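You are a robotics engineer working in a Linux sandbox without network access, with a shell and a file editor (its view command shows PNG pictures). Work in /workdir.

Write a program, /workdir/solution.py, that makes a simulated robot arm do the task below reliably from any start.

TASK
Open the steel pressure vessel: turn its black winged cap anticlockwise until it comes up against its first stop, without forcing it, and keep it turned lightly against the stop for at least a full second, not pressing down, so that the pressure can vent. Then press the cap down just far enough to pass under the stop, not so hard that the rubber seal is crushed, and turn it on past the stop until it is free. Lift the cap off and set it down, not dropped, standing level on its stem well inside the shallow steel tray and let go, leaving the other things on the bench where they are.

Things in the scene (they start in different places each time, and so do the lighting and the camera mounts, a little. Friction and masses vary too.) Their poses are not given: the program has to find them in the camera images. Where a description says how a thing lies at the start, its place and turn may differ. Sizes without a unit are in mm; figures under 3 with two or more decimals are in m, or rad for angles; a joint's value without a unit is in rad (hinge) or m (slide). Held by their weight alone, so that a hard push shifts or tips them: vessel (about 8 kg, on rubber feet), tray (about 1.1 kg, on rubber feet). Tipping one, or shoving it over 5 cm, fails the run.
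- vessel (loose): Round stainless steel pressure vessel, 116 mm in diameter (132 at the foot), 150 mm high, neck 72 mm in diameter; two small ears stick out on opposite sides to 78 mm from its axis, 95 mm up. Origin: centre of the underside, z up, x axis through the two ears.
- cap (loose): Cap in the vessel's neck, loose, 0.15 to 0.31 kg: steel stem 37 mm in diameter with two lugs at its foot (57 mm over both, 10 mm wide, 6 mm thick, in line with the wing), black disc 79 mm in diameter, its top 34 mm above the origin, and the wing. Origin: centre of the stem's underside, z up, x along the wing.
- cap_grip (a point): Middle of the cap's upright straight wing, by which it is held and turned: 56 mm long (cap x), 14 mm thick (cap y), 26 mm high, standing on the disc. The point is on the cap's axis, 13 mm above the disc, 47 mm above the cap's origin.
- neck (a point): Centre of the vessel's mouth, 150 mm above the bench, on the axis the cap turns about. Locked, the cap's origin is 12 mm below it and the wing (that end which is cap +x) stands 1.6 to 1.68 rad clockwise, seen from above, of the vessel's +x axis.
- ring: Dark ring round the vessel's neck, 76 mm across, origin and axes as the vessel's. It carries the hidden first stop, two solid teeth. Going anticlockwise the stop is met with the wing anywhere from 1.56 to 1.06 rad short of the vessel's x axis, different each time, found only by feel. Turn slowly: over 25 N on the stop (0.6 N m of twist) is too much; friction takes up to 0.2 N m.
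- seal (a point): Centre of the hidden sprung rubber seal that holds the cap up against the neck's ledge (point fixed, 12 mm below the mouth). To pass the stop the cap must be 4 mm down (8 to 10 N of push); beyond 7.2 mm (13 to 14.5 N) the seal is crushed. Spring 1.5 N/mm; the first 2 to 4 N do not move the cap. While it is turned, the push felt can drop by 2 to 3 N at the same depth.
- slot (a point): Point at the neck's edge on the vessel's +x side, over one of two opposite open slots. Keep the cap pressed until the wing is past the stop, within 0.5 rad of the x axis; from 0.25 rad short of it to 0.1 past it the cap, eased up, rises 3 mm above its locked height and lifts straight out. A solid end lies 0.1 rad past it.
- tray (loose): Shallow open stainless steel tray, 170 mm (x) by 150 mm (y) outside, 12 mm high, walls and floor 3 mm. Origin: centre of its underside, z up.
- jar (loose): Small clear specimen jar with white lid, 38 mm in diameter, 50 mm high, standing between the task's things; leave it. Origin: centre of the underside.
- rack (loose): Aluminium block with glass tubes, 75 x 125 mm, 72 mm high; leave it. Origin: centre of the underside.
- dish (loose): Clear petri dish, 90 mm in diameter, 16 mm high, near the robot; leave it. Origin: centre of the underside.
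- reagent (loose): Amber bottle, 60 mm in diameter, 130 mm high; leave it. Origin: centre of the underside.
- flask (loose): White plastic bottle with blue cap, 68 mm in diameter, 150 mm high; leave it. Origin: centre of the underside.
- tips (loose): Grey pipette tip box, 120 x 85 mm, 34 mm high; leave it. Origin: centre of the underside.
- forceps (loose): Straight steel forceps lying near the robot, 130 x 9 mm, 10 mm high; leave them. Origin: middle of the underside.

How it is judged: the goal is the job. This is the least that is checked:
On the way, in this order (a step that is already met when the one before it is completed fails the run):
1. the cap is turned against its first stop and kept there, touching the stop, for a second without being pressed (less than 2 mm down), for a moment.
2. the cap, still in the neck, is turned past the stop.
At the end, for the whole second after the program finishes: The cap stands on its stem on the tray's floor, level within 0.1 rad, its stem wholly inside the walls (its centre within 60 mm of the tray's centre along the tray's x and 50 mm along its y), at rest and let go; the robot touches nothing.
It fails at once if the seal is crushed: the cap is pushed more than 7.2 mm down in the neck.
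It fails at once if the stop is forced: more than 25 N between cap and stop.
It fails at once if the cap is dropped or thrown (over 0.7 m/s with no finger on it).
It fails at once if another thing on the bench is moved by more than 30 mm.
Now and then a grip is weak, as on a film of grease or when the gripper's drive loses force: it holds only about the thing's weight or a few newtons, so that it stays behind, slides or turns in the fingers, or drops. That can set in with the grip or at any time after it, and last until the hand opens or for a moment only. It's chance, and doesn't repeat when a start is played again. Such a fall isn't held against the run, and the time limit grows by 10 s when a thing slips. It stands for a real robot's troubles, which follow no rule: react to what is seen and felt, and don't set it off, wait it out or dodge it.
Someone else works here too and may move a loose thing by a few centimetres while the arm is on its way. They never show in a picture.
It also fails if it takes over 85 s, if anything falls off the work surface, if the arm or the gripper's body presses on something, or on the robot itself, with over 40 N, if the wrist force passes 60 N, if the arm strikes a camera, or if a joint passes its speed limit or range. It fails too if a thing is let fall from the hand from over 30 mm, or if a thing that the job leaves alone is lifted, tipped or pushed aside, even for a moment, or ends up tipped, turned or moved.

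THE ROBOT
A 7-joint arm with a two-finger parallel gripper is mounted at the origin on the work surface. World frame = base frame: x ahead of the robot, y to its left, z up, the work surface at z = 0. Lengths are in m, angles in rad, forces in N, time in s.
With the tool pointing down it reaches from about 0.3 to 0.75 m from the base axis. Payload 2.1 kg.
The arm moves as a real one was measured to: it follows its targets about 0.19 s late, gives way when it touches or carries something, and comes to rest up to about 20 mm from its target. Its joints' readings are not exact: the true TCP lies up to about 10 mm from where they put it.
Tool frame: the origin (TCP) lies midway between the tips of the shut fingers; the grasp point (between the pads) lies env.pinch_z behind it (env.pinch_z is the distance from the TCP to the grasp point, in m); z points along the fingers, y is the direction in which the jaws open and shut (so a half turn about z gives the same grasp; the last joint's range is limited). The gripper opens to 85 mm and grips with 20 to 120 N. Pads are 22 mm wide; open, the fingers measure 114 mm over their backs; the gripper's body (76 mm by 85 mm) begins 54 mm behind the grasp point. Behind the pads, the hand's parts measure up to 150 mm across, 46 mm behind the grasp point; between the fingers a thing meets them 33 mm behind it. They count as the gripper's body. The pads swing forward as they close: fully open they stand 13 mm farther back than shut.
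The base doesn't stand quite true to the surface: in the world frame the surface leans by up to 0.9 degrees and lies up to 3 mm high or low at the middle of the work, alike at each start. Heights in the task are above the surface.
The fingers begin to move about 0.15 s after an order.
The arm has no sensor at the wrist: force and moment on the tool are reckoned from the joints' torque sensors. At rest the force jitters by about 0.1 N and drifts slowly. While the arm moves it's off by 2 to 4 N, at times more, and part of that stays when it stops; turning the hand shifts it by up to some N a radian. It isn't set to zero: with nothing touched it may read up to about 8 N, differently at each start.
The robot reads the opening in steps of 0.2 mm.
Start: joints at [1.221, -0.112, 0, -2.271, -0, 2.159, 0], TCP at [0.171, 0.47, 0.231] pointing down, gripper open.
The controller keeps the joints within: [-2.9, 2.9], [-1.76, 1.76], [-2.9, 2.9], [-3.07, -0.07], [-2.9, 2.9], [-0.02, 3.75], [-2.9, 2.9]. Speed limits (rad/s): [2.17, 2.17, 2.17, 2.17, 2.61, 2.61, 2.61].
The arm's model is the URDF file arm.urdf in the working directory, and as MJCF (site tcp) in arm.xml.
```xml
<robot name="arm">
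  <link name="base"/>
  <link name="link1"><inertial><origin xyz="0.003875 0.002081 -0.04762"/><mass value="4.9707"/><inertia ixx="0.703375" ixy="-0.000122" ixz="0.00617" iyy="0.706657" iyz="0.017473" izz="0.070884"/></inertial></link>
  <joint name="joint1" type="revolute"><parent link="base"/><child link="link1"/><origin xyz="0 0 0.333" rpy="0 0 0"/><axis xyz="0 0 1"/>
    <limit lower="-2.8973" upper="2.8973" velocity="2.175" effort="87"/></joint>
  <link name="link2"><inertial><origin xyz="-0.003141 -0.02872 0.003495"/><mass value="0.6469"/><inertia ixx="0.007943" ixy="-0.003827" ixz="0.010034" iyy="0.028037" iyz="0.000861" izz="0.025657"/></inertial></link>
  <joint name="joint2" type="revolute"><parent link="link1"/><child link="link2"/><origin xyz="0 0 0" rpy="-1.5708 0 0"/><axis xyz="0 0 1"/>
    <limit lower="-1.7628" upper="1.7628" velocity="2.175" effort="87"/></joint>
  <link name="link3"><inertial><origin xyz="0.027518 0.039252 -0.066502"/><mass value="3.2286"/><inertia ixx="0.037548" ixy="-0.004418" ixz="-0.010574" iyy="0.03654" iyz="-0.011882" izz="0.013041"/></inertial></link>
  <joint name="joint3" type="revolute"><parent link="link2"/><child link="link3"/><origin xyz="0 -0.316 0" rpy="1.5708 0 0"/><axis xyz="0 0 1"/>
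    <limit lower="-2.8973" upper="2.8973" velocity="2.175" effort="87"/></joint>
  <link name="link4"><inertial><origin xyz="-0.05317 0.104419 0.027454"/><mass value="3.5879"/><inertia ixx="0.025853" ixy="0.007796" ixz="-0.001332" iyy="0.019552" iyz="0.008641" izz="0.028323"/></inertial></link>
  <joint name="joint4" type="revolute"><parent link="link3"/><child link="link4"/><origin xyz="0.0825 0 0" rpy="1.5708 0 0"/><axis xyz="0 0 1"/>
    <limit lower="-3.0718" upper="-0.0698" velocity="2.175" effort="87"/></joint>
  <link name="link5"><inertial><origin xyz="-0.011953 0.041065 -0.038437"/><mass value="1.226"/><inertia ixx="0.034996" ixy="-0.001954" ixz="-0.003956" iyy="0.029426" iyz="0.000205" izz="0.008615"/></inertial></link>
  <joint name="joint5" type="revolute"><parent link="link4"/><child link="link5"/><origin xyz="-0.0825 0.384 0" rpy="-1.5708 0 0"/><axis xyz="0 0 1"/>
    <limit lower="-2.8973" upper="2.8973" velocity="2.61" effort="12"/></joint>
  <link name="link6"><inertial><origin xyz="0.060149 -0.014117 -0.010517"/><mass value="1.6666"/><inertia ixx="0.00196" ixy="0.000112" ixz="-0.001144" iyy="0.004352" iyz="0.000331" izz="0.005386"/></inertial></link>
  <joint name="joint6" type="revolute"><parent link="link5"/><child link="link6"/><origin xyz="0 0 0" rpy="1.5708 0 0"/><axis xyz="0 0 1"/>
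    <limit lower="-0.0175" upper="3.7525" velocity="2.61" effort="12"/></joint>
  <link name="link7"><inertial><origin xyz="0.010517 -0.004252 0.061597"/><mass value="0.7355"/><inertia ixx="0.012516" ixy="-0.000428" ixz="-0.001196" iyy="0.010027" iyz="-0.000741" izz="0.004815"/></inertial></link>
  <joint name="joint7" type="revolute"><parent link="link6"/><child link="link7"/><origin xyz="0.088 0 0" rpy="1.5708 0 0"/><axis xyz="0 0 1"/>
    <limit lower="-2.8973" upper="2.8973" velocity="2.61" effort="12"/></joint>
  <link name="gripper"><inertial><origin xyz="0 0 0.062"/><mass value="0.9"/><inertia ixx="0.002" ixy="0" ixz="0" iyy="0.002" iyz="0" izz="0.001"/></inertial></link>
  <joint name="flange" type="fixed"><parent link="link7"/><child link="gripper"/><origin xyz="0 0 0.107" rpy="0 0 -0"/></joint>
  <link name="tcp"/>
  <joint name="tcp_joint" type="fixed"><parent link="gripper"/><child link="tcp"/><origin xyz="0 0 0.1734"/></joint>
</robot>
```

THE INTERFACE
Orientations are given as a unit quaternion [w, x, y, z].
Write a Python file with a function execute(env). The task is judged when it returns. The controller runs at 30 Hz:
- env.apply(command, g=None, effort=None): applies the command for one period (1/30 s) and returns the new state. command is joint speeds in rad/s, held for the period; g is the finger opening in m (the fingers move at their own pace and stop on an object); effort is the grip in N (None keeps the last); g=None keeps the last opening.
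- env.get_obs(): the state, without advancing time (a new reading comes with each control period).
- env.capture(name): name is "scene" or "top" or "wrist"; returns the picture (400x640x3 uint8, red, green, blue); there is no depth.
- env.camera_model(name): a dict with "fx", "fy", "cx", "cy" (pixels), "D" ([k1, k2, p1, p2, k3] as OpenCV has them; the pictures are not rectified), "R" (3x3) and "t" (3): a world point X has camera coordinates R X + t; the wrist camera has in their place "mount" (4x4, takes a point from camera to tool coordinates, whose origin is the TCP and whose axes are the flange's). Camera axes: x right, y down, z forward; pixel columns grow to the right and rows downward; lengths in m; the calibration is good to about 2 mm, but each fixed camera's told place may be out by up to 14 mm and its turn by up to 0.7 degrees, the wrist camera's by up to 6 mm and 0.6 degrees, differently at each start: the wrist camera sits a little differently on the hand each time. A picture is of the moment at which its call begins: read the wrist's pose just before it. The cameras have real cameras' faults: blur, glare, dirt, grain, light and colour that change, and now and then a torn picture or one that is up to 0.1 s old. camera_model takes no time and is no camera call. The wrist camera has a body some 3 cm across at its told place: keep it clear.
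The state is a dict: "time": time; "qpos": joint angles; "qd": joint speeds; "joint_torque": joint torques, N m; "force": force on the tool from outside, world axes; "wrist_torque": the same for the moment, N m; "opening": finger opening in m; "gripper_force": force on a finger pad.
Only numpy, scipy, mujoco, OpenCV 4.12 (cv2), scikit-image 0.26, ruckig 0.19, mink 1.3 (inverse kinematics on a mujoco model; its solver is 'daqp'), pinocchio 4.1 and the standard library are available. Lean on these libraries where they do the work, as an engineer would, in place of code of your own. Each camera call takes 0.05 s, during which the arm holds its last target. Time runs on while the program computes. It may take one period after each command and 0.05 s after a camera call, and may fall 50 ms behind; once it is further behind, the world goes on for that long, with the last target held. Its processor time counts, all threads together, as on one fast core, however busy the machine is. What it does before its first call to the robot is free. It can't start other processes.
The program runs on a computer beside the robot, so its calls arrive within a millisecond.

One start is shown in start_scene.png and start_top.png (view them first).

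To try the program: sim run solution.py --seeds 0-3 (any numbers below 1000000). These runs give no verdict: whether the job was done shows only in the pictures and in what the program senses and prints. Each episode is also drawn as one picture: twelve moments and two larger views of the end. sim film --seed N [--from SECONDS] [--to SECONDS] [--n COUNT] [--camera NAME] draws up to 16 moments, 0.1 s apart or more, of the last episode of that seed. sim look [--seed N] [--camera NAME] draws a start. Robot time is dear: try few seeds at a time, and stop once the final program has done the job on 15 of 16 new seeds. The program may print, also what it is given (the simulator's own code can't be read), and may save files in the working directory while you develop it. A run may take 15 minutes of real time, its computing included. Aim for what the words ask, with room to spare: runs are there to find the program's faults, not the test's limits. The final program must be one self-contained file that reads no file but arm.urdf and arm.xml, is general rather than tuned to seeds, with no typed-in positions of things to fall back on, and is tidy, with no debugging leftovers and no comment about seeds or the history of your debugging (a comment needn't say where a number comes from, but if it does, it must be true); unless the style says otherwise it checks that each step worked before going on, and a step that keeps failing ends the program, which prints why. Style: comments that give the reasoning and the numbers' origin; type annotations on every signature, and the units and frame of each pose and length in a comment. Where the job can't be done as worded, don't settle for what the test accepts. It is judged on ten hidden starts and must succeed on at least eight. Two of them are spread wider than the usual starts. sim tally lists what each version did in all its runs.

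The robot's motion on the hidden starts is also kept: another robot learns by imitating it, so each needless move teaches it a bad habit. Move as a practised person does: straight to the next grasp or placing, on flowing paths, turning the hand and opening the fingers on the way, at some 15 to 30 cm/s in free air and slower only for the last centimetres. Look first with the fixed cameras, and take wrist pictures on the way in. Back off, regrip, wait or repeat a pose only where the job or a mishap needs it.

View /workdir/start_scene.png

View /workdir/start_top.png

```bash
cd /workdir; ls -la; cat arm.xml; sim --help; sim run --help; sim look --help; sim film --help; nproc; free -g
```

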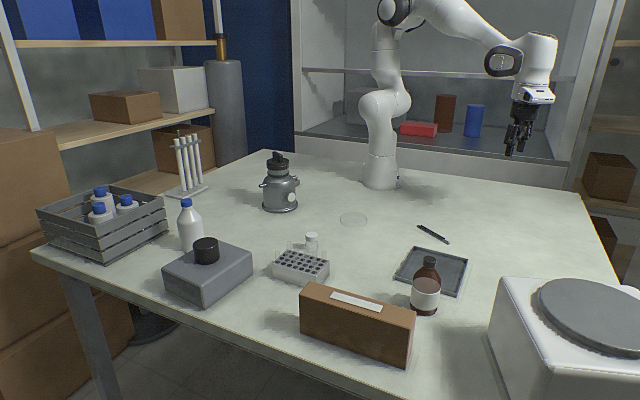

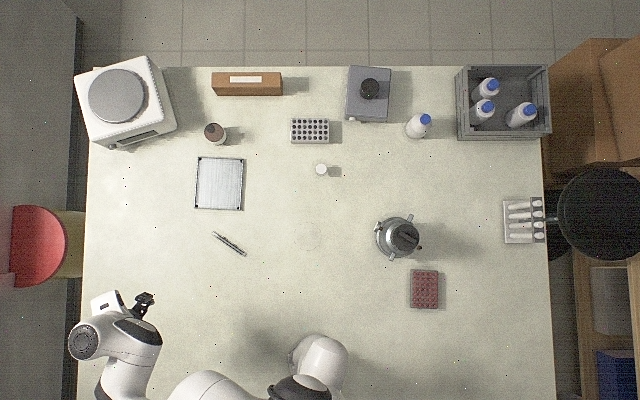

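```text
total 916
drwxr-xr-x  3 agent agent   4096 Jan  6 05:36 .
drwxr-xr-x 23 root  root    4096 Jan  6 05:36 ..
-rw-r--r--  1 agent agent   3563 Jan  1  1970 arm.urdf
-rw-r--r--  1 agent agent   2533 Jan  1  1970 arm.xml
drwxr-xr-x  2 agent agent   4096 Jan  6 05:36 pics
-rw-r--r--  1 agent agent 418099 Jan  1  1970 start_scene.png
-rw-r--r--  1 agent agent 493437 Jan  1  1970 start_top.png
<mujoco model="arm">
  <compiler angle="radian" eulerseq="XYZ"/>
  <worldbody>
    <body name="link1" pos="0 0 0.333" euler="0 0 0">
      <joint name="joint1" axis="0 0 1" range="-2.8973 2.8973" armature="0.159"/>
      <inertial pos="0.003875 0.002081 -0.04762" mass="4.9707" fullinertia="0.703375 0.706657 0.070884 -0.000122 0.00617 0.017473"/>
      <body name="link2" pos="0 0 0" euler="-1.5708 0 0">
        <joint name="joint2" axis="0 0 1" range="-1.7628 1.7628" armature="0.119"/>
        <inertial pos="-0.003141 -0.02872 0.003495" mass="0.6469" fullinertia="0.007943 0.028037 0.025657 -0.003827 0.010034 0.000861"/>
        <body name="link3" pos="0 -0.316 0" euler="1.5708 0 0">
          <joint name="joint3" axis="0 0 1" range="-2.8973 2.8973" armature="0.101"/>
          <inertial pos="0.027518 0.039252 -0.066502" mass="3.2286" fullinertia="0.037548 0.03654 0.013041 -0.004418 -0.010574 -0.011882"/>
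          <body name="link4" pos="0.0825 0 0" euler="1.5708 0 0">
            <joint name="joint4" axis="0 0 1" range="-3.0718 -0.0698" armature="0.0946"/>
            <inertial pos="-0.05317 0.104419 0.027454" mass="3.5879" fullinertia="0.025853 0.019552 0.028323 0.007796 -0.001332 0.008641"/>
            <body name="link5" pos="-0.0825 0.384 0" euler="-1.5708 0 0">
              <joint name="joint5" axis="0 0 1" range="-2.8973 2.8973" armature="0.0529"/>
              <inertial pos="-0.011953 0.041065 -0.038437" mass="1.226" fullinertia="0.034996 0.029426 0.008615 -0.001954 -0.003956 0.000205"/>
              <body name="link6" pos="0 0 0" euler="1.5708 0 0">
                <joint name="joint6" axis="0 0 1" range="-0.0175 3.7525" armature="0.0323"/>
                <inertial pos="0.060149 -0.014117 -0.010517" mass="1.6666" fullinertia="0.00196 0.004352 0.005386 0.000112 -0.001144 0.000331"/>
                <body name="link7" pos="0.088 0 0" euler="1.5708 0 0">
                  <joint name="joint7" axis="0 0 1" range="-2.8973 2.8973" armature="0.027"/>
                  <inertial pos="0.010517 -0.004252 0.061597" mass="0.7355" fullinertia="0.012516 0.010027 0.004815 -0.000428 -0.001196 -0.000741"/>
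                  <body name="gripper" pos="0 0 0.107" euler="0 0 -0">
                    <inertial pos="0 0 0.062" mass="0.9" diaginertia="0.002 0.002 0.001"/>
                    <site name="tcp" pos="0 0 0.1734"/>
                  </body>
                </body>
              </body>
            </body>
          </body>
        </body>
      </body>
    </body>
  </worldbody>
</mujoco>usage: sim [-h] {run,look,film,tally} ...

positional arguments:
  {run,look,film,tally}

options:
  -h, --help            show this help message and exit
usage: sim run [-h] [--seeds SEEDS] [--film] program

positional arguments:
  program

options:
  -h, --help     show this help message and exit
  --seeds SEEDS
  --film
usage: sim look [-h] [--seed SEED] [--camera CAMERA]

options:
  -h, --help       show this help message and exit
  --seed SEED
  --camera CAMERA
usage: sim film [-h] [--seed SEED] [--from START] [--to STOP] [--n N]
                [--camera CAMERA]

options:
  -h, --help       show this help message and exit
  --seed SEED
  --from START
  --to STOP
  --n N
  --camera CAMERA
4
               total        used        free      shared  buff/cache   available
Mem:               7           0           7           0           0           7
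Swap:              0           0           0
```

```bash
cd /workdir; mkdir -p dev data; cat > dev/grab.py <<'E'
import numpy as np, cv2, pickle, time, os
def execute(env):
    d={}
    for n in ("scene","top","wrist"):
        d[n]=[env.capture(n) for _ in range(3)]
        d[n+"_m"]=env.camera_model(n)
    d['obs']=env.get_obs()
    print(d['scene_m'],d['top_m'],d['wrist_m'],d['obs'],env.pinch_z,[a for a in dir(env) if not a.startswith('_')])
    pickle.dump(d,open('data/g_%d.pkl'%time.time_ns(),'wb'))
E
time sim run dev/grab.py --seeds 0-1; ls data pics; time sim look --seed 2; sim look --seed 3 --camera top; sim tally
```

```text
seed 0: ran (1.75 s)
  peaks (forces smoothed over 0.04 s; joint_speed as a share of its limit): {'wrist_N': 0.07, 'joint_speed': 0.0}
  printed:
    {'fx': 366.18, 'fy': 366.23, 'cx': 321.49, 'cy': 195.12, 'D': array([-0.03299,  0.0374 ,  0.00034, -0.00014, -0.01302]), 'R': array([[-0.41898618,  0.90788316,  0.01409765],
           [ 0.39744093,  0.19733375, -0.89615852],
           [-0.81638917, -0.36987506, -0.44351004]]), 't': array([ 0.22193595, -0.09746255,  1.53594391])} {'fx': 490.5, 'fy': 490.5, 'cx': 316.42, 'cy': 177.2, 'D': array([-0.,  0.,  0.,  0.,  0.]), 'R': array([[-0.01301587, -0.99991222,  0.00247771],
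           [-0.99305185,  0.01263666, -0.11699715],
           [ 0.11695557, -0.00398332, -0.99312916]]), 't': array([-0.00744416,  0.56669994,  1.54907002])} {'fx': 392.96, 'fy': 391.87, 'cx': 312.03, 'cy': 202.01, 'D': array([-0.05149,  0.05464, -0.00058,  0.00043, -0.01781]), 'mount': array([[ 1.05488130e-03,  9.60091811e-01,  2.79683038e-01,
            -7.12108432e-02],
           [-9.99999140e-01,  1.23084357e-03, -4.53522121e-04,
            -8.89060168e-03],
           [-7.79668945e-04, -2.79682319e-01,  9.60092283e-01,
            -1.42032681e-01],
           [ 0.00000000e+00,  0.00000000e+00,  0.00000000e+00,
             1.00000000e+00]])} {'time': 0.45, 'qpos': array([ 1.22101032e+00, -1.06591513e-01,  1.29012264e-05, -2.27526527e+00,
           -1.78913528e-05,  2.15893707e+00,  7.02863663e-06]), 'qd': array([-0.00100172, -0.00234951, -0.00131648, -0.00045258, -0.00031932,
            0.00304869,  0.00160478]), 'joint_torque': array([  0.60552899, -28.26014077,   0.46741324,  23.90093034,
             0.8395624 ,   2.50576047,  -0.06394055]), 'force': array([ 1.83160345,  1.16629387, -2.16180255]), 'wrist_torque': array([ 0.13486309, -0.39893561, -0.10037433]), 'gripper_force': 0.0, 'opening': 0.085332} 0.0187 ['IKError', 'apply', 'camera_model', 'capture', 'get_obs', 'pinch_z']
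seed 1: ran (1.75 s)
  peaks (forces smoothed over 0.04 s; joint_speed as a share of its limit): {'wrist_N': 0.07, 'joint_speed': 0.0}
  printed:
    {'fx': 366.18, 'fy': 366.23, 'cx': 321.49, 'cy': 195.12, 'D': array([-0.03299,  0.0374 ,  0.00034, -0.00014, -0.01302]), 'R': array([[-0.39482482,  0.91869558,  0.01057288],
           [ 0.38799216,  0.17715537, -0.90447667],
           [-0.83281177, -0.35300765, -0.42639202]]), 't': array([ 0.20685394, -0.11225117,  1.52072863])} {'fx': 490.5, 'fy': 490.5, 'cx': 316.42, 'cy': 177.2, 'D': array([-0.,  0.,  0.,  0.,  0.]), 'R': array([[-0.0197967 , -0.99977559, -0.0075403 ],
           [-0.99202218,  0.02058118, -0.12437207],
           [ 0.12449935,  0.00501798, -0.992207  ]]), 't': array([0.02440955, 0.55265187, 1.56280788])} {'fx': 392.96, 'fy': 391.87, 'cx': 312.03, 'cy': 202.01, 'D': array([-0.05149,  0.05464, -0.00058,  0.00043, -0.01781]), 'mount': array([[ 1.05488130e-03,  9.60091811e-01,  2.79683038e-01,
            -7.12113314e-02],
           [-9.99999140e-01,  1.23084357e-03, -4.53522121e-04,
            -8.88718435e-03],
           [-7.79668945e-04, -2.79682319e-01,  9.60092283e-01,
            -1.42036756e-01],
           [ 0.00000000e+00,  0.00000000e+00,  0.00000000e+00,
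             1.00000000e+00]])} {'time': 0.45, 'qpos': array([ 1.22099528e+00, -1.06598398e-01,  4.97035613e-06, -2.27527864e+00,
           -3.60642769e-06,  2.15893860e+00, -8.34177249e-06]), 'qd': array([-0.00203067, -0.00141662,  0.00034814, -0.0004048 ,  0.00141574,
           -0.00030389,  0.00098552]), 'joint_torque': array([  0.28420121, -27.56670984,   0.15747979,  24.67125835,
             0.5249427 ,   3.27029889,  -0.05026213]), 'force': array([-0.42754128, -2.70047972, -0.49463765]), 'wrist_torque': array([-0.1307852 ,  0.03965266, -0.10634415]), 'gripper_force': 0.0, 'opening': 0.085332} 0.0187 ['IKError', 'apply', 'camera_model', 'capture', 'get_obs', 'pinch_z']
2 run
data:
g_1799214840491006036.pkl
g_1799214840521817984.pkl

pics:
picture: /workdir/pics/look_1.png
picture: /workdir/pics/look_2.png
version 1, dev/grab.py: 2 runs, on seeds 0-1; peak wrist force 0 N, highest fall 0 mm, largest shift of a thing to be left alone 0 mm
The program as it stands hasn't run.

real	0m5.111s
user	0m0.023s
sys	0m0.004s

real	0m2.086s
user	0m0.015s
sys	0m0.011s
```

View /workdir/pics/look_1.png

View /workdir/pics/look_2.png

```bash
cd /workdir; ls -la . pics data dev; sim tally
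```

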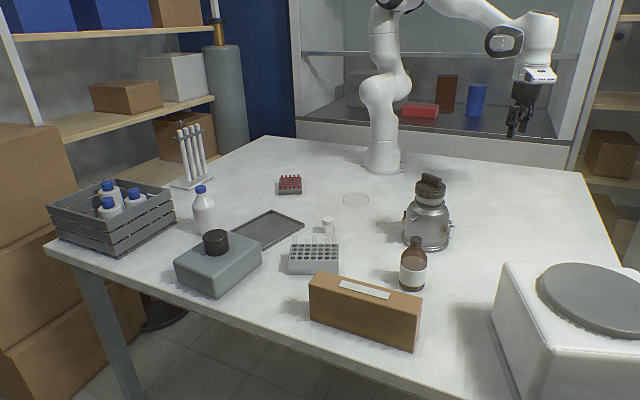

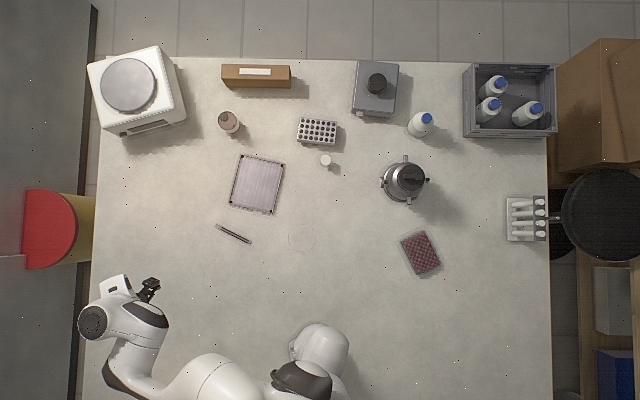

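```text
.:
total 924
drwxr-xr-x  5 agent agent   4096 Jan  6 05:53 .
drwxr-xr-x 23 root  root    4096 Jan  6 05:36 ..
-rw-r--r--  1 agent agent   3563 Jan  1  1970 arm.urdf
-rw-r--r--  1 agent agent   2533 Jan  1  1970 arm.xml
drwxr-xr-x  2 agent agent   4096 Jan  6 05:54 data
drwxr-xr-x  2 agent agent   4096 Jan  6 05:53 dev
drwxr-xr-x  2 agent agent   4096 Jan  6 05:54 pics
-rw-r--r--  1 agent agent 418099 Jan  1  1970 start_scene.png
-rw-r--r--  1 agent agent 493437 Jan  1  1970 start_top.png

data:
total 13512
drwxr-xr-x 2 agent agent    4096 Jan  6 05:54 .
drwxr-xr-x 5 agent agent    4096 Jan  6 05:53 ..
-rw-r--r-- 1 agent agent 6914008 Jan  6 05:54 g_1799214840491006036.pkl
-rw-r--r-- 1 agent agent 6914008 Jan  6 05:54 g_1799214840521817984.pkl

dev:
total 12
drwxr-xr-x 2 agent agent 4096 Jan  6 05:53 .
drwxr-xr-x 5 agent agent 4096 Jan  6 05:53 ..
-rw-r--r-- 1 agent agent  397 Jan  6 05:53 grab.py

pics:
total 736
drwxr-xr-x 2 agent agent   4096 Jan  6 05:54 .
drwxr-xr-x 5 agent agent   4096 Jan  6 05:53 ..
-rw-r--r-- 1 agent agent 388396 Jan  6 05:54 look_1.png
-rw-r--r-- 1 agent agent 354973 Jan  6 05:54 look_2.png
version 1, dev/grab.py: 2 runs, on seeds 0-1; peak wrist force 0 N, highest fall 0 mm, largest shift of a thing to be left alone 0 mm
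The program as it stands hasn't run.
```

```bash
cd /workdir; rm data/*; cat > dev/grab.py <<'E'
import numpy as np, cv2, pickle, time, os
def execute(env):
    d={}
    for n in ("scene","top","wrist"):
        d[n]=[env.capture(n) for _ in range(3 if n!="wrist" else 1)]
        d[n+"_m"]=env.camera_model(n)
    d['obs']=env.get_obs()
    key='%d'%(abs(d['top_m']['t'][1])*1e7)
    print(key)
    pickle.dump(d,open('data/g_%s.pkl'%key,'wb'))
E
sim run dev/grab.py --seeds 0-15 > /tmp/o.txt; python3 - <<'E'
import re,os
t=open('/tmp/o.txt').read()
for s,k in re.findall(r'seed (\d+):.*?printed:\s+(\d+)',t,re.S):
    os.rename(f'data/g_{k}.pkl',f'data/s{s}.pkl')
import pickle,cv2,numpy as np
D=[pickle.load(open(f'data/s{i}.pkl','rb')) for i in range(16)]
for n in ('top','scene'):
    ims=[d[n][0][40:360,80:560] if n=='top' else d[n][0][60:380,80:560] for d in D]
    cv2.imwrite(f'pics/{n}_all.png',np.vstack([np.hstack(ims[i*4:i*4+4]) for i in range(4)])[...,::-1])
cv2.imwrite('pics/w.png',np.hstack([D[0]['wrist'][0],D[1]['wrist'][0]])[...,::-1])
for d in D:
    print([np.round(-d[n+'_m']['R'].T@d[n+'_m']['t'],3) for n in ('top','scene')], d['wrist_m']['mount'][:3,3])
E
```

View /workdir/pics/top_all.png

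View /workdir/pics/scene_all.png

View /workdir/pics/w.png

```text
[array([ 0.381, -0.008,  1.605]), array([1.386, 0.386, 0.591])] [-0.07121084 -0.0088906  -0.14203268]
[array([0.354, 0.005, 1.62 ]), array([1.392, 0.367, 0.545])] [-0.07121133 -0.00888718 -0.14203676]
[array([0.373, 0.018, 1.634]), array([1.402, 0.398, 0.568])] [-0.07120488 -0.00888376 -0.14204192]
[array([0.385, 0.002, 1.633]), array([1.404, 0.385, 0.57 ])] [-0.07120963 -0.00888866 -0.1420352 ]
[array([ 0.357, -0.009,  1.619]), array([1.401, 0.407, 0.577])] [-0.0712134  -0.00888684 -0.14203689]
[array([0.368, 0.014, 1.609]), array([1.396, 0.379, 0.573])] [-0.07120451 -0.00888597 -0.14203925]
[array([ 0.392, -0.01 ,  1.617]), array([1.389, 0.387, 0.582])] [-0.0712114  -0.00888773 -0.14203608]
[array([ 0.349, -0.008,  1.606]), array([1.378, 0.375, 0.547])] [-0.07121555 -0.00888454 -0.14203941]
[array([0.39 , 0.007, 1.622]), array([1.423, 0.39 , 0.546])] [-0.0712056  -0.0088835  -0.14204213]
[array([0.374, 0.006, 1.628]), array([1.388, 0.397, 0.56 ])] [-0.07120468 -0.00888502 -0.1420404 ]
[array([ 0.396, -0.012,  1.631]), array([1.389, 0.398, 0.573])] [-0.0712096  -0.00888874 -0.14203511]
[array([ 0.361, -0.006,  1.633]), array([1.379, 0.404, 0.57 ])] [-0.07120861 -0.00888132 -0.14204439]
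[array([0.374, 0.01 , 1.613]), array([1.391, 0.398, 0.579])] [-0.07120657 -0.00888904 -0.1420352 ]
[array([0.393, 0.003, 1.633]), array([1.406, 0.393, 0.576])] [-0.07120397 -0.00888339 -0.14204253]
[array([0.388, 0.009, 1.621]), array([1.402, 0.382, 0.565])] [-0.07120609 -0.0088886  -0.1420358 ]
[array([0.37 , 0.006, 1.631]), array([1.385, 0.362, 0.554])] [-0.07121195 -0.00888846 -0.14203511]
```

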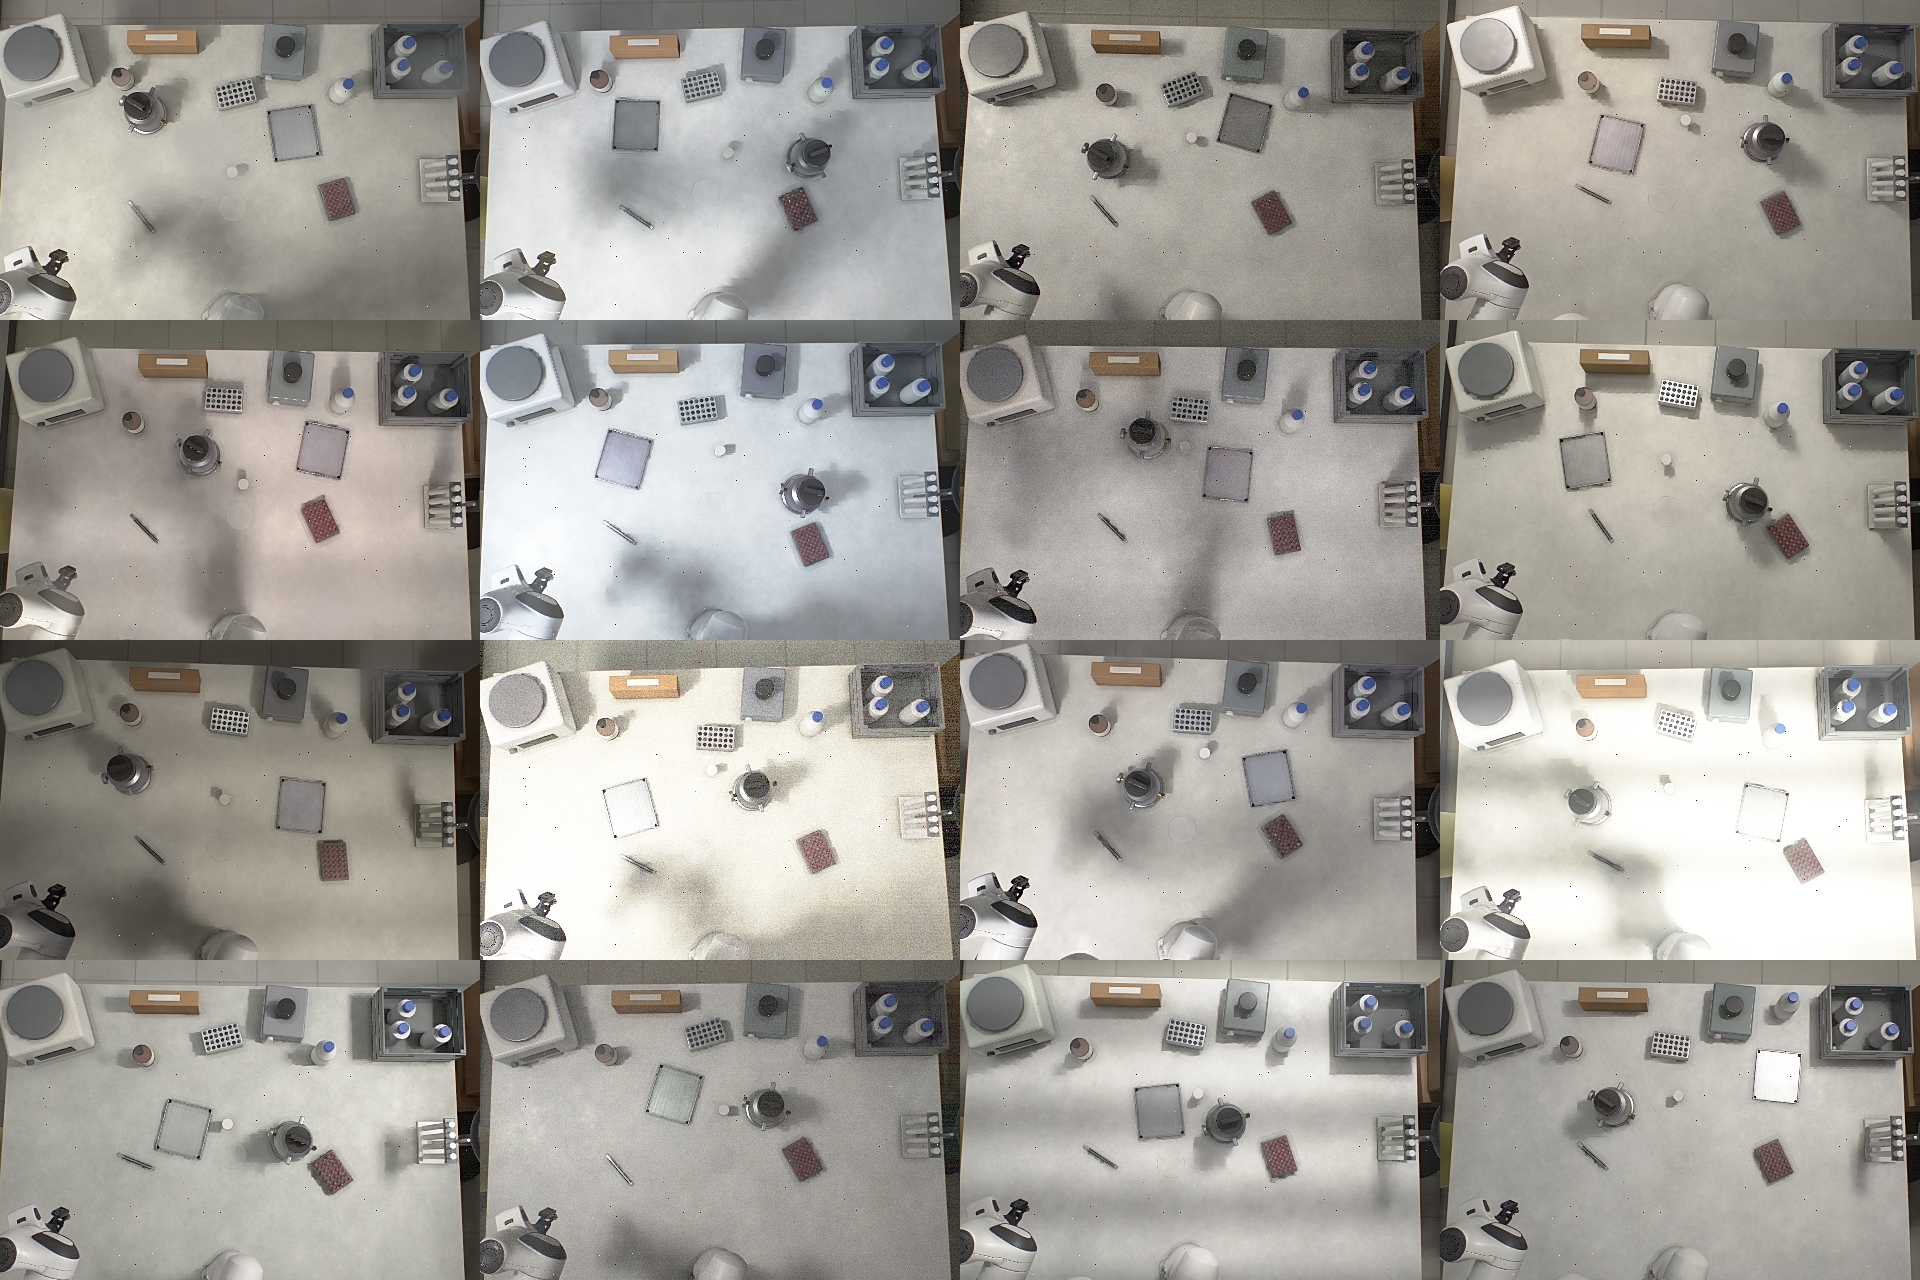

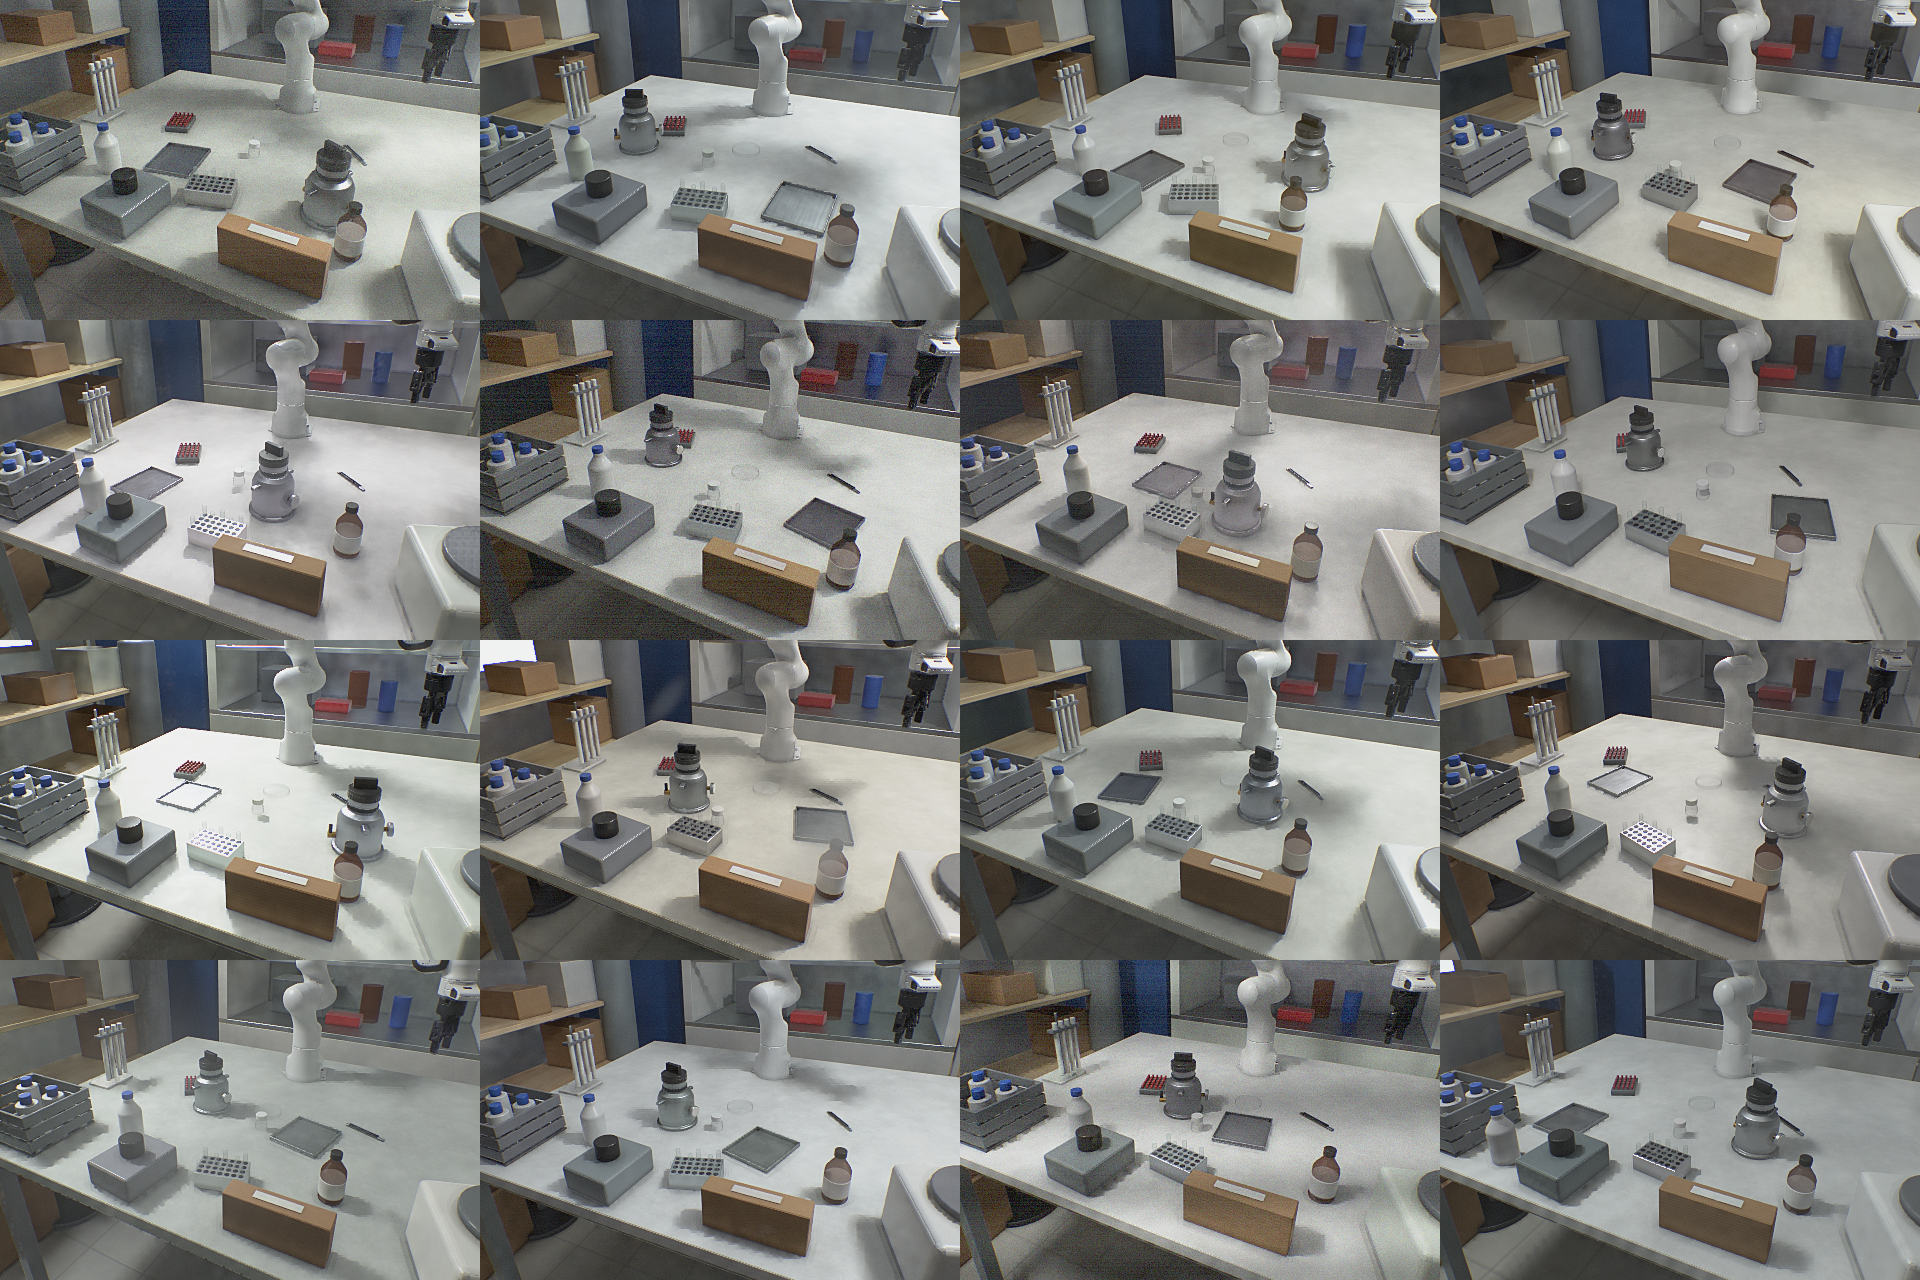

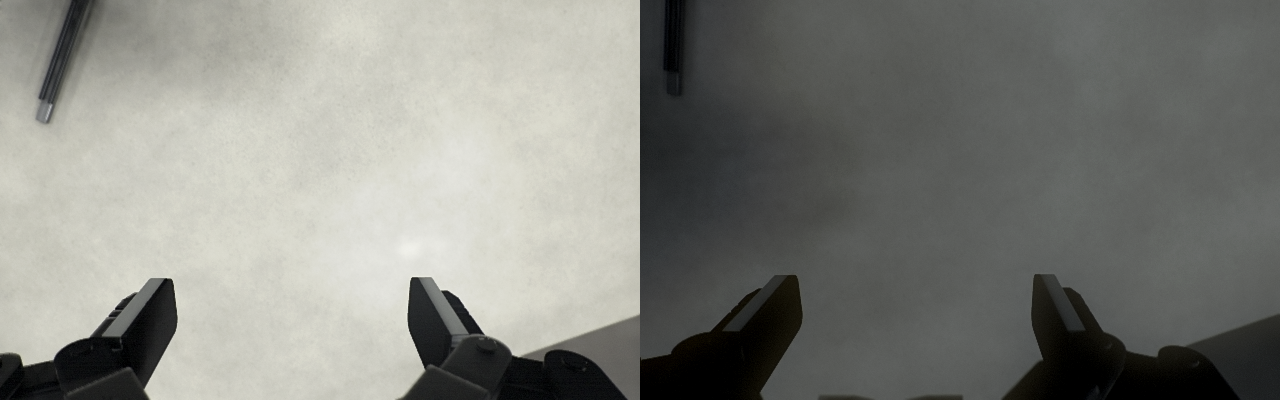

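```bash
cd /workdir; cat > dev/common.py <<'E'
import pickle,cv2,numpy as np
def load(i): return pickle.load(open(f'/workdir/data/s{i}.pkl','rb'))
def tile(ims,n):
    ims=list(ims)
    while len(ims)%n: ims.append(np.zeros_like(ims[0]))
    return np.vstack([np.hstack(ims[i:i+n]) for i in range(0,len(ims),n)])
def save(name,im): cv2.imwrite(f'/workdir/pics/{name}.png',im[...,::-1] if im.ndim==3 else im)
E
python3 - <<'E'
import sys; sys.path.insert(0,'dev')
from common import *
P=[(143,110),(810,157),(1107,157),(1765,140),(199,452),(803,492),(1146,437),(1748,502),(128,772),(753,789),(1141,785),(1589,803),(291,1141),(767,1107),(1227,1123),(1611,1105)]
o=[];f=[]
for i,(x,y) in enumerate(P):
    d=load(i); x=x%480+80; y=y%320+40
    im=np.median(d['top'],0).astype(np.uint8)
    o.append(cv2.resize(im[y-35:y+35,x-35:x+35],None,fx=5,fy=5,interpolation=cv2.INTER_CUBIC))
    w=d['wrist'][0][240:400,60:540].astype(float); f.append((255*(w/w.max())**.6).astype(np.uint8))
save('v',tile(o,4)); save('f',tile(f,4))
E
```

View /workdir/pics/v.png

View /workdir/pics/f.png

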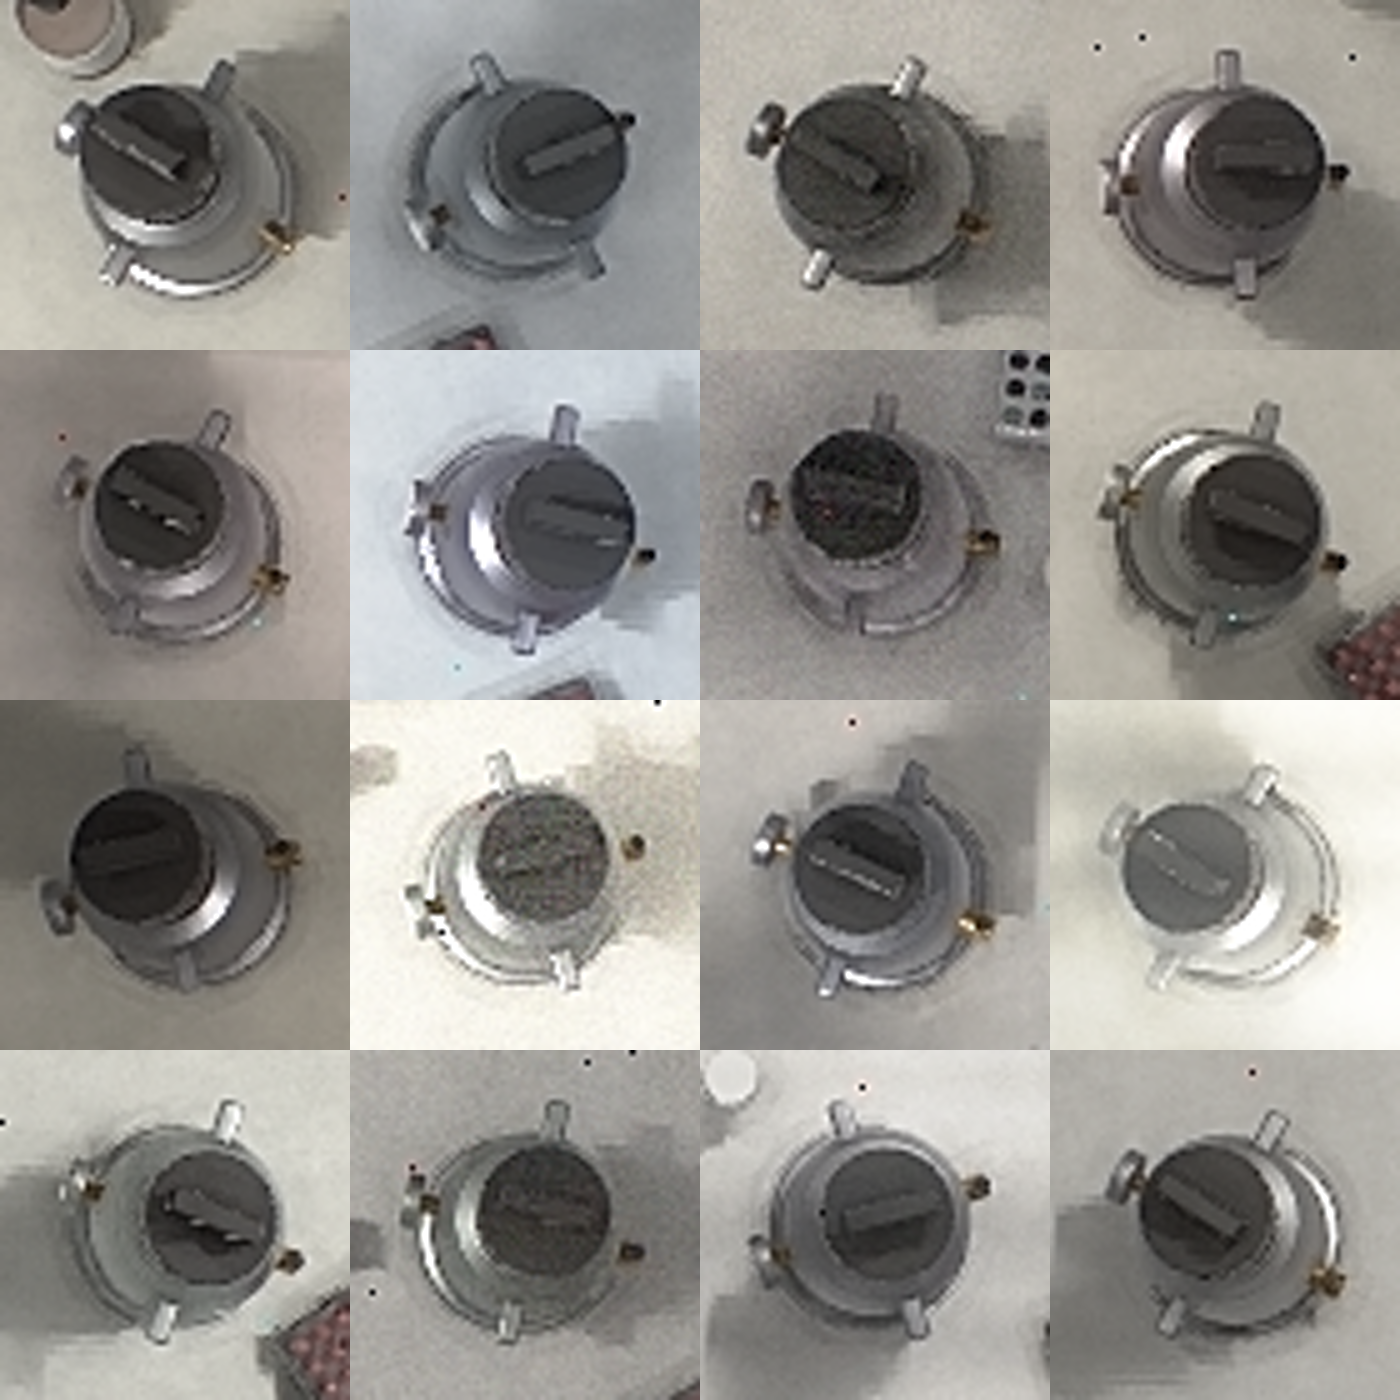

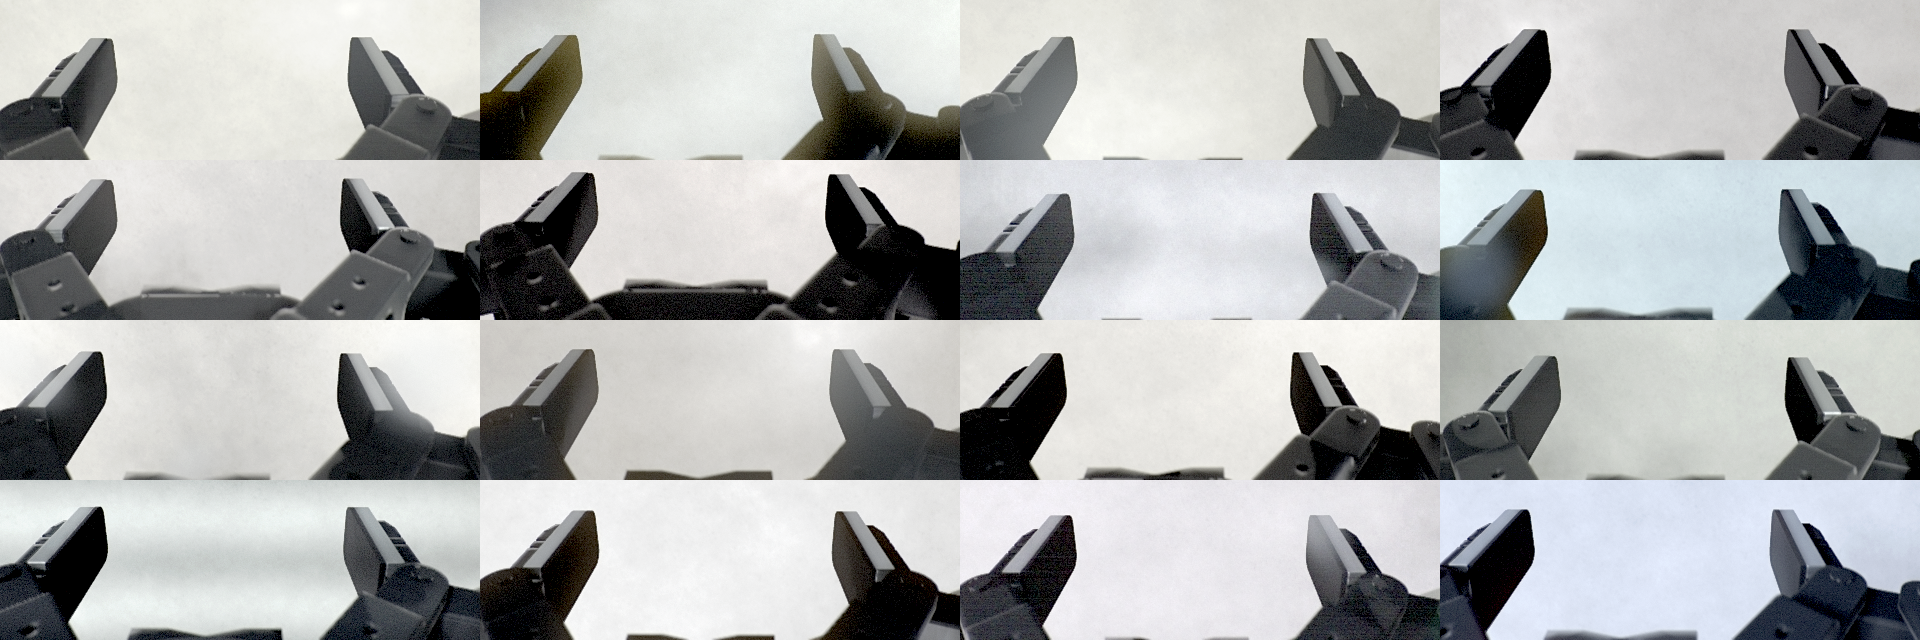

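```bash
cd /workdir; cat > dev/vis.py <<'E'
import numpy as np, cv2
from dataclasses import dataclass
cv2.setNumThreads(1)
Array=np.ndarray
def rot_z(a): 
    c,s=np.cos(a),np.sin(a); return np.array([[c,-s,0],[s,c,0],[0,0,1.]])
class View:
    def __init__(self,img,model,R,t,blur=0.8):
        self.m=model; self.R=R; self.t=t; self.eye=-R.T@t
        g=cv2.cvtColor(img.astype(np.float32),cv2.COLOR_RGB2GRAY)
        self.grey=cv2.GaussianBlur(g,(0,0),blur)
        self.log=np.log(self.grey+10)
        gx=cv2.Sobel(self.log,cv2.CV_32F,1,0,scale=1/8); gy=cv2.Sobel(self.log,cv2.CV_32F,0,1,scale=1/8)
        mag=cv2.magnitude(gx,gy); self.floor=max(0.012,2*float(np.median(mag[::4,::4])))
        self.edges=cv2.merge([gx/(mag+self.floor),gy/(mag+self.floor)])
    def project(self,P):
        c=P@self.R.T+self.t; z=np.maximum(c[...,2],1e-3); x=np.clip(c[...,0]/z,-1.1,1.1); y=np.clip(c[...,1]/z,-.8,.8)
        k1,k2,p1,p2,k3=self.m['D']; r=x*x+y*y; f=1+r*(k1+r*(k2+r*k3))
        return np.stack([self.m['fx']*(x*f+2*p1*x*y+p2*(r+2*x*x))+self.m['cx'],self.m['fy']*(y*f+p1*(r+2*y*y)+2*p2*x*y)+self.m['cy']],-1)
def sample(im,uv):
    return cv2.remap(im,uv.astype(np.float32),None,cv2.INTER_LINEAR,borderMode=cv2.BORDER_CONSTANT)
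def circle(r,z,n=40):
    a=np.arange(n)*2*np.pi/n; N=np.c_[np.cos(a),np.sin(a),0*a]
    return N*r+[0,0,z],np.c_[-N[:,1],N[:,0],0*a]
def line(a,b,n):
    a=np.array(a,float);b=np.array(b,float)
    return a+(b-a)*((np.arange(n)+.5)/n)[:,None],np.tile((b-a)/np.linalg.norm(b-a),(n,1))
def join(*ps): return np.vstack([p[0] for p in ps]),np.vstack([p[1] for p in ps])
def rect(a,b,z,n):
    c=[(a,-b,z),(a,b,z),(-a,b,z),(-a,-b,z)]
    return join(*[line(c[i],c[(i+1)%4],n) for i in range(4)])
def agreement(v,outline,places,yaw=0.):
    R=rot_z(yaw); P=places[:,None]+outline[0]@R.T
    uv=v.project(P); d=v.project(P+1e-3*outline[1]@R.T)-uv
    g=sample(v.edges,uv)
    return (g[...,1]*d[...,0]-g[...,0]*d[...,1])/(np.hypot(d[...,0],d[...,1])+1e-9)
def plane_edges(v,xs,ys,z):
    X,Y=np.meshgrid(xs,ys); im=cv2.remap(v.log,v.project(np.dstack([X,Y,0*X+z])).astype(np.float32),None,cv2.INTER_LINEAR,borderMode=cv2.BORDER_REPLICATE)
    gx=cv2.Sobel(im,cv2.CV_32F,1,0,scale=1/8); gy=cv2.Sobel(im,cv2.CV_32F,0,1,scale=1/8)
    m=cv2.magnitude(gx,gy); m+=max(.008,2*np.median(m))
    return im,gx/m,gy/m
def peaks(S,n,r):
    S=S.copy();o=[]
    for _ in range(n):
        _,s,_,p=cv2.minMaxLoc(S); o.append((s,p)); cv2.circle(S,p,r,-9,-1)
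    return o
def find_disc(v):
    st=.003; xs=np.arange(.15,.9,st); ys=np.arange(-.65,.65,st)
    im,gx,gy=plane_edges(v,xs,ys,.170)
    k=np.arange(-16,17)*st; X,Y=np.meshgrid(k,k); r=np.hypot(X,Y)+1e-9
    w=np.exp(-.5*((r-.040)/.002)**2); w/=w.sum()
    S=cv2.filter2D(gx,-1,w*X/r)+cv2.filter2D(gy,-1,w*Y/r)
    return [(round(s,2),round(xs[p[0]],3),round(ys[p[1]],3)) for s,p in peaks(S,3,15)]
E
python3 - <<'E'
import sys,time; sys.path.insert(0,'dev')
from common import *
from vis import *
np.set_printoptions(legacy='1.25')
for i in range(16):
    d=load(i); m=d['top_m'];t=time.process_time()
    v=View(np.median(d['top'],0),m,m['R'],m['t'])
    print(i,find_disc(v),round(time.process_time()-t,3),v.floor)
E
```

```text
0 [(0.82, 0.654, 0.28), (0.71, 0.819, -0.17), (0.64, 0.732, 0.319)] 0.161 0.013215716928243637
1 [(0.82, 0.486, -0.284), (0.7, 0.714, 0.358), (0.67, 0.801, -0.146)] 0.034 0.012233253568410873
2 [(0.71, 0.828, -0.164), (0.69, 0.501, 0.274), (0.64, 0.684, 0.256)] 0.031 0.021485241129994392
3 [(0.87, 0.534, -0.281), (0.75, 0.813, -0.179), (0.6, 0.276, -0.329)] 0.028 0.012803908437490463
4 [(0.88, 0.57, 0.127), (0.69, 0.807, -0.155), (0.69, 0.642, 0.316)] 0.027 0.013459640555083752
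5 [(0.87, 0.429, -0.287), (0.74, 0.807, -0.17), (0.63, 0.717, 0.328)] 0.027 0.01229788362979889
6 [(0.9, 0.627, 0.142), (0.64, 0.711, 0.31), (0.62, 0.816, -0.158)] 0.03 0.0238095223903656
7 [(0.9, 0.423, -0.221), (0.73, 0.81, -0.167), (0.59, 0.312, -0.329)] 0.027 0.012
8 [(0.89, 0.567, 0.319), (0.7, 0.825, -0.161), (0.64, 0.723, 0.298)] 0.027 0.016906149685382843
9 [(0.93, 0.534, -0.122), (0.74, 0.825, -0.161), (0.66, 0.72, 0.319)] 0.031 0.02169143036007881
10 [(0.88, 0.501, 0.163), (0.68, 0.819, -0.167), (0.64, 0.375, -0.263)] 0.031 0.013721693307161331
11 [(0.92, 0.462, 0.292), (0.77, 0.801, -0.152), (0.64, 0.264, -0.377)] 0.026 0.014711746945977211
12 [(0.89, 0.423, -0.182), (0.76, 0.816, -0.143), (0.66, 0.669, 0.271)] 0.029 0.01398925855755806
13 [(0.88, 0.534, -0.158), (0.72, 0.831, -0.161), (0.61, 0.69, 0.331)] 0.032 0.02163502760231495
14 [(0.81, 0.459, -0.101), (0.62, 0.81, -0.149), (0.61, 0.657, 0.346)] 0.027 0.01999911293387413
15 [(0.89, 0.513, 0.223), (0.76, 0.813, -0.146), (0.7, 0.678, 0.34)] 0.029 0.012358020059764385
```

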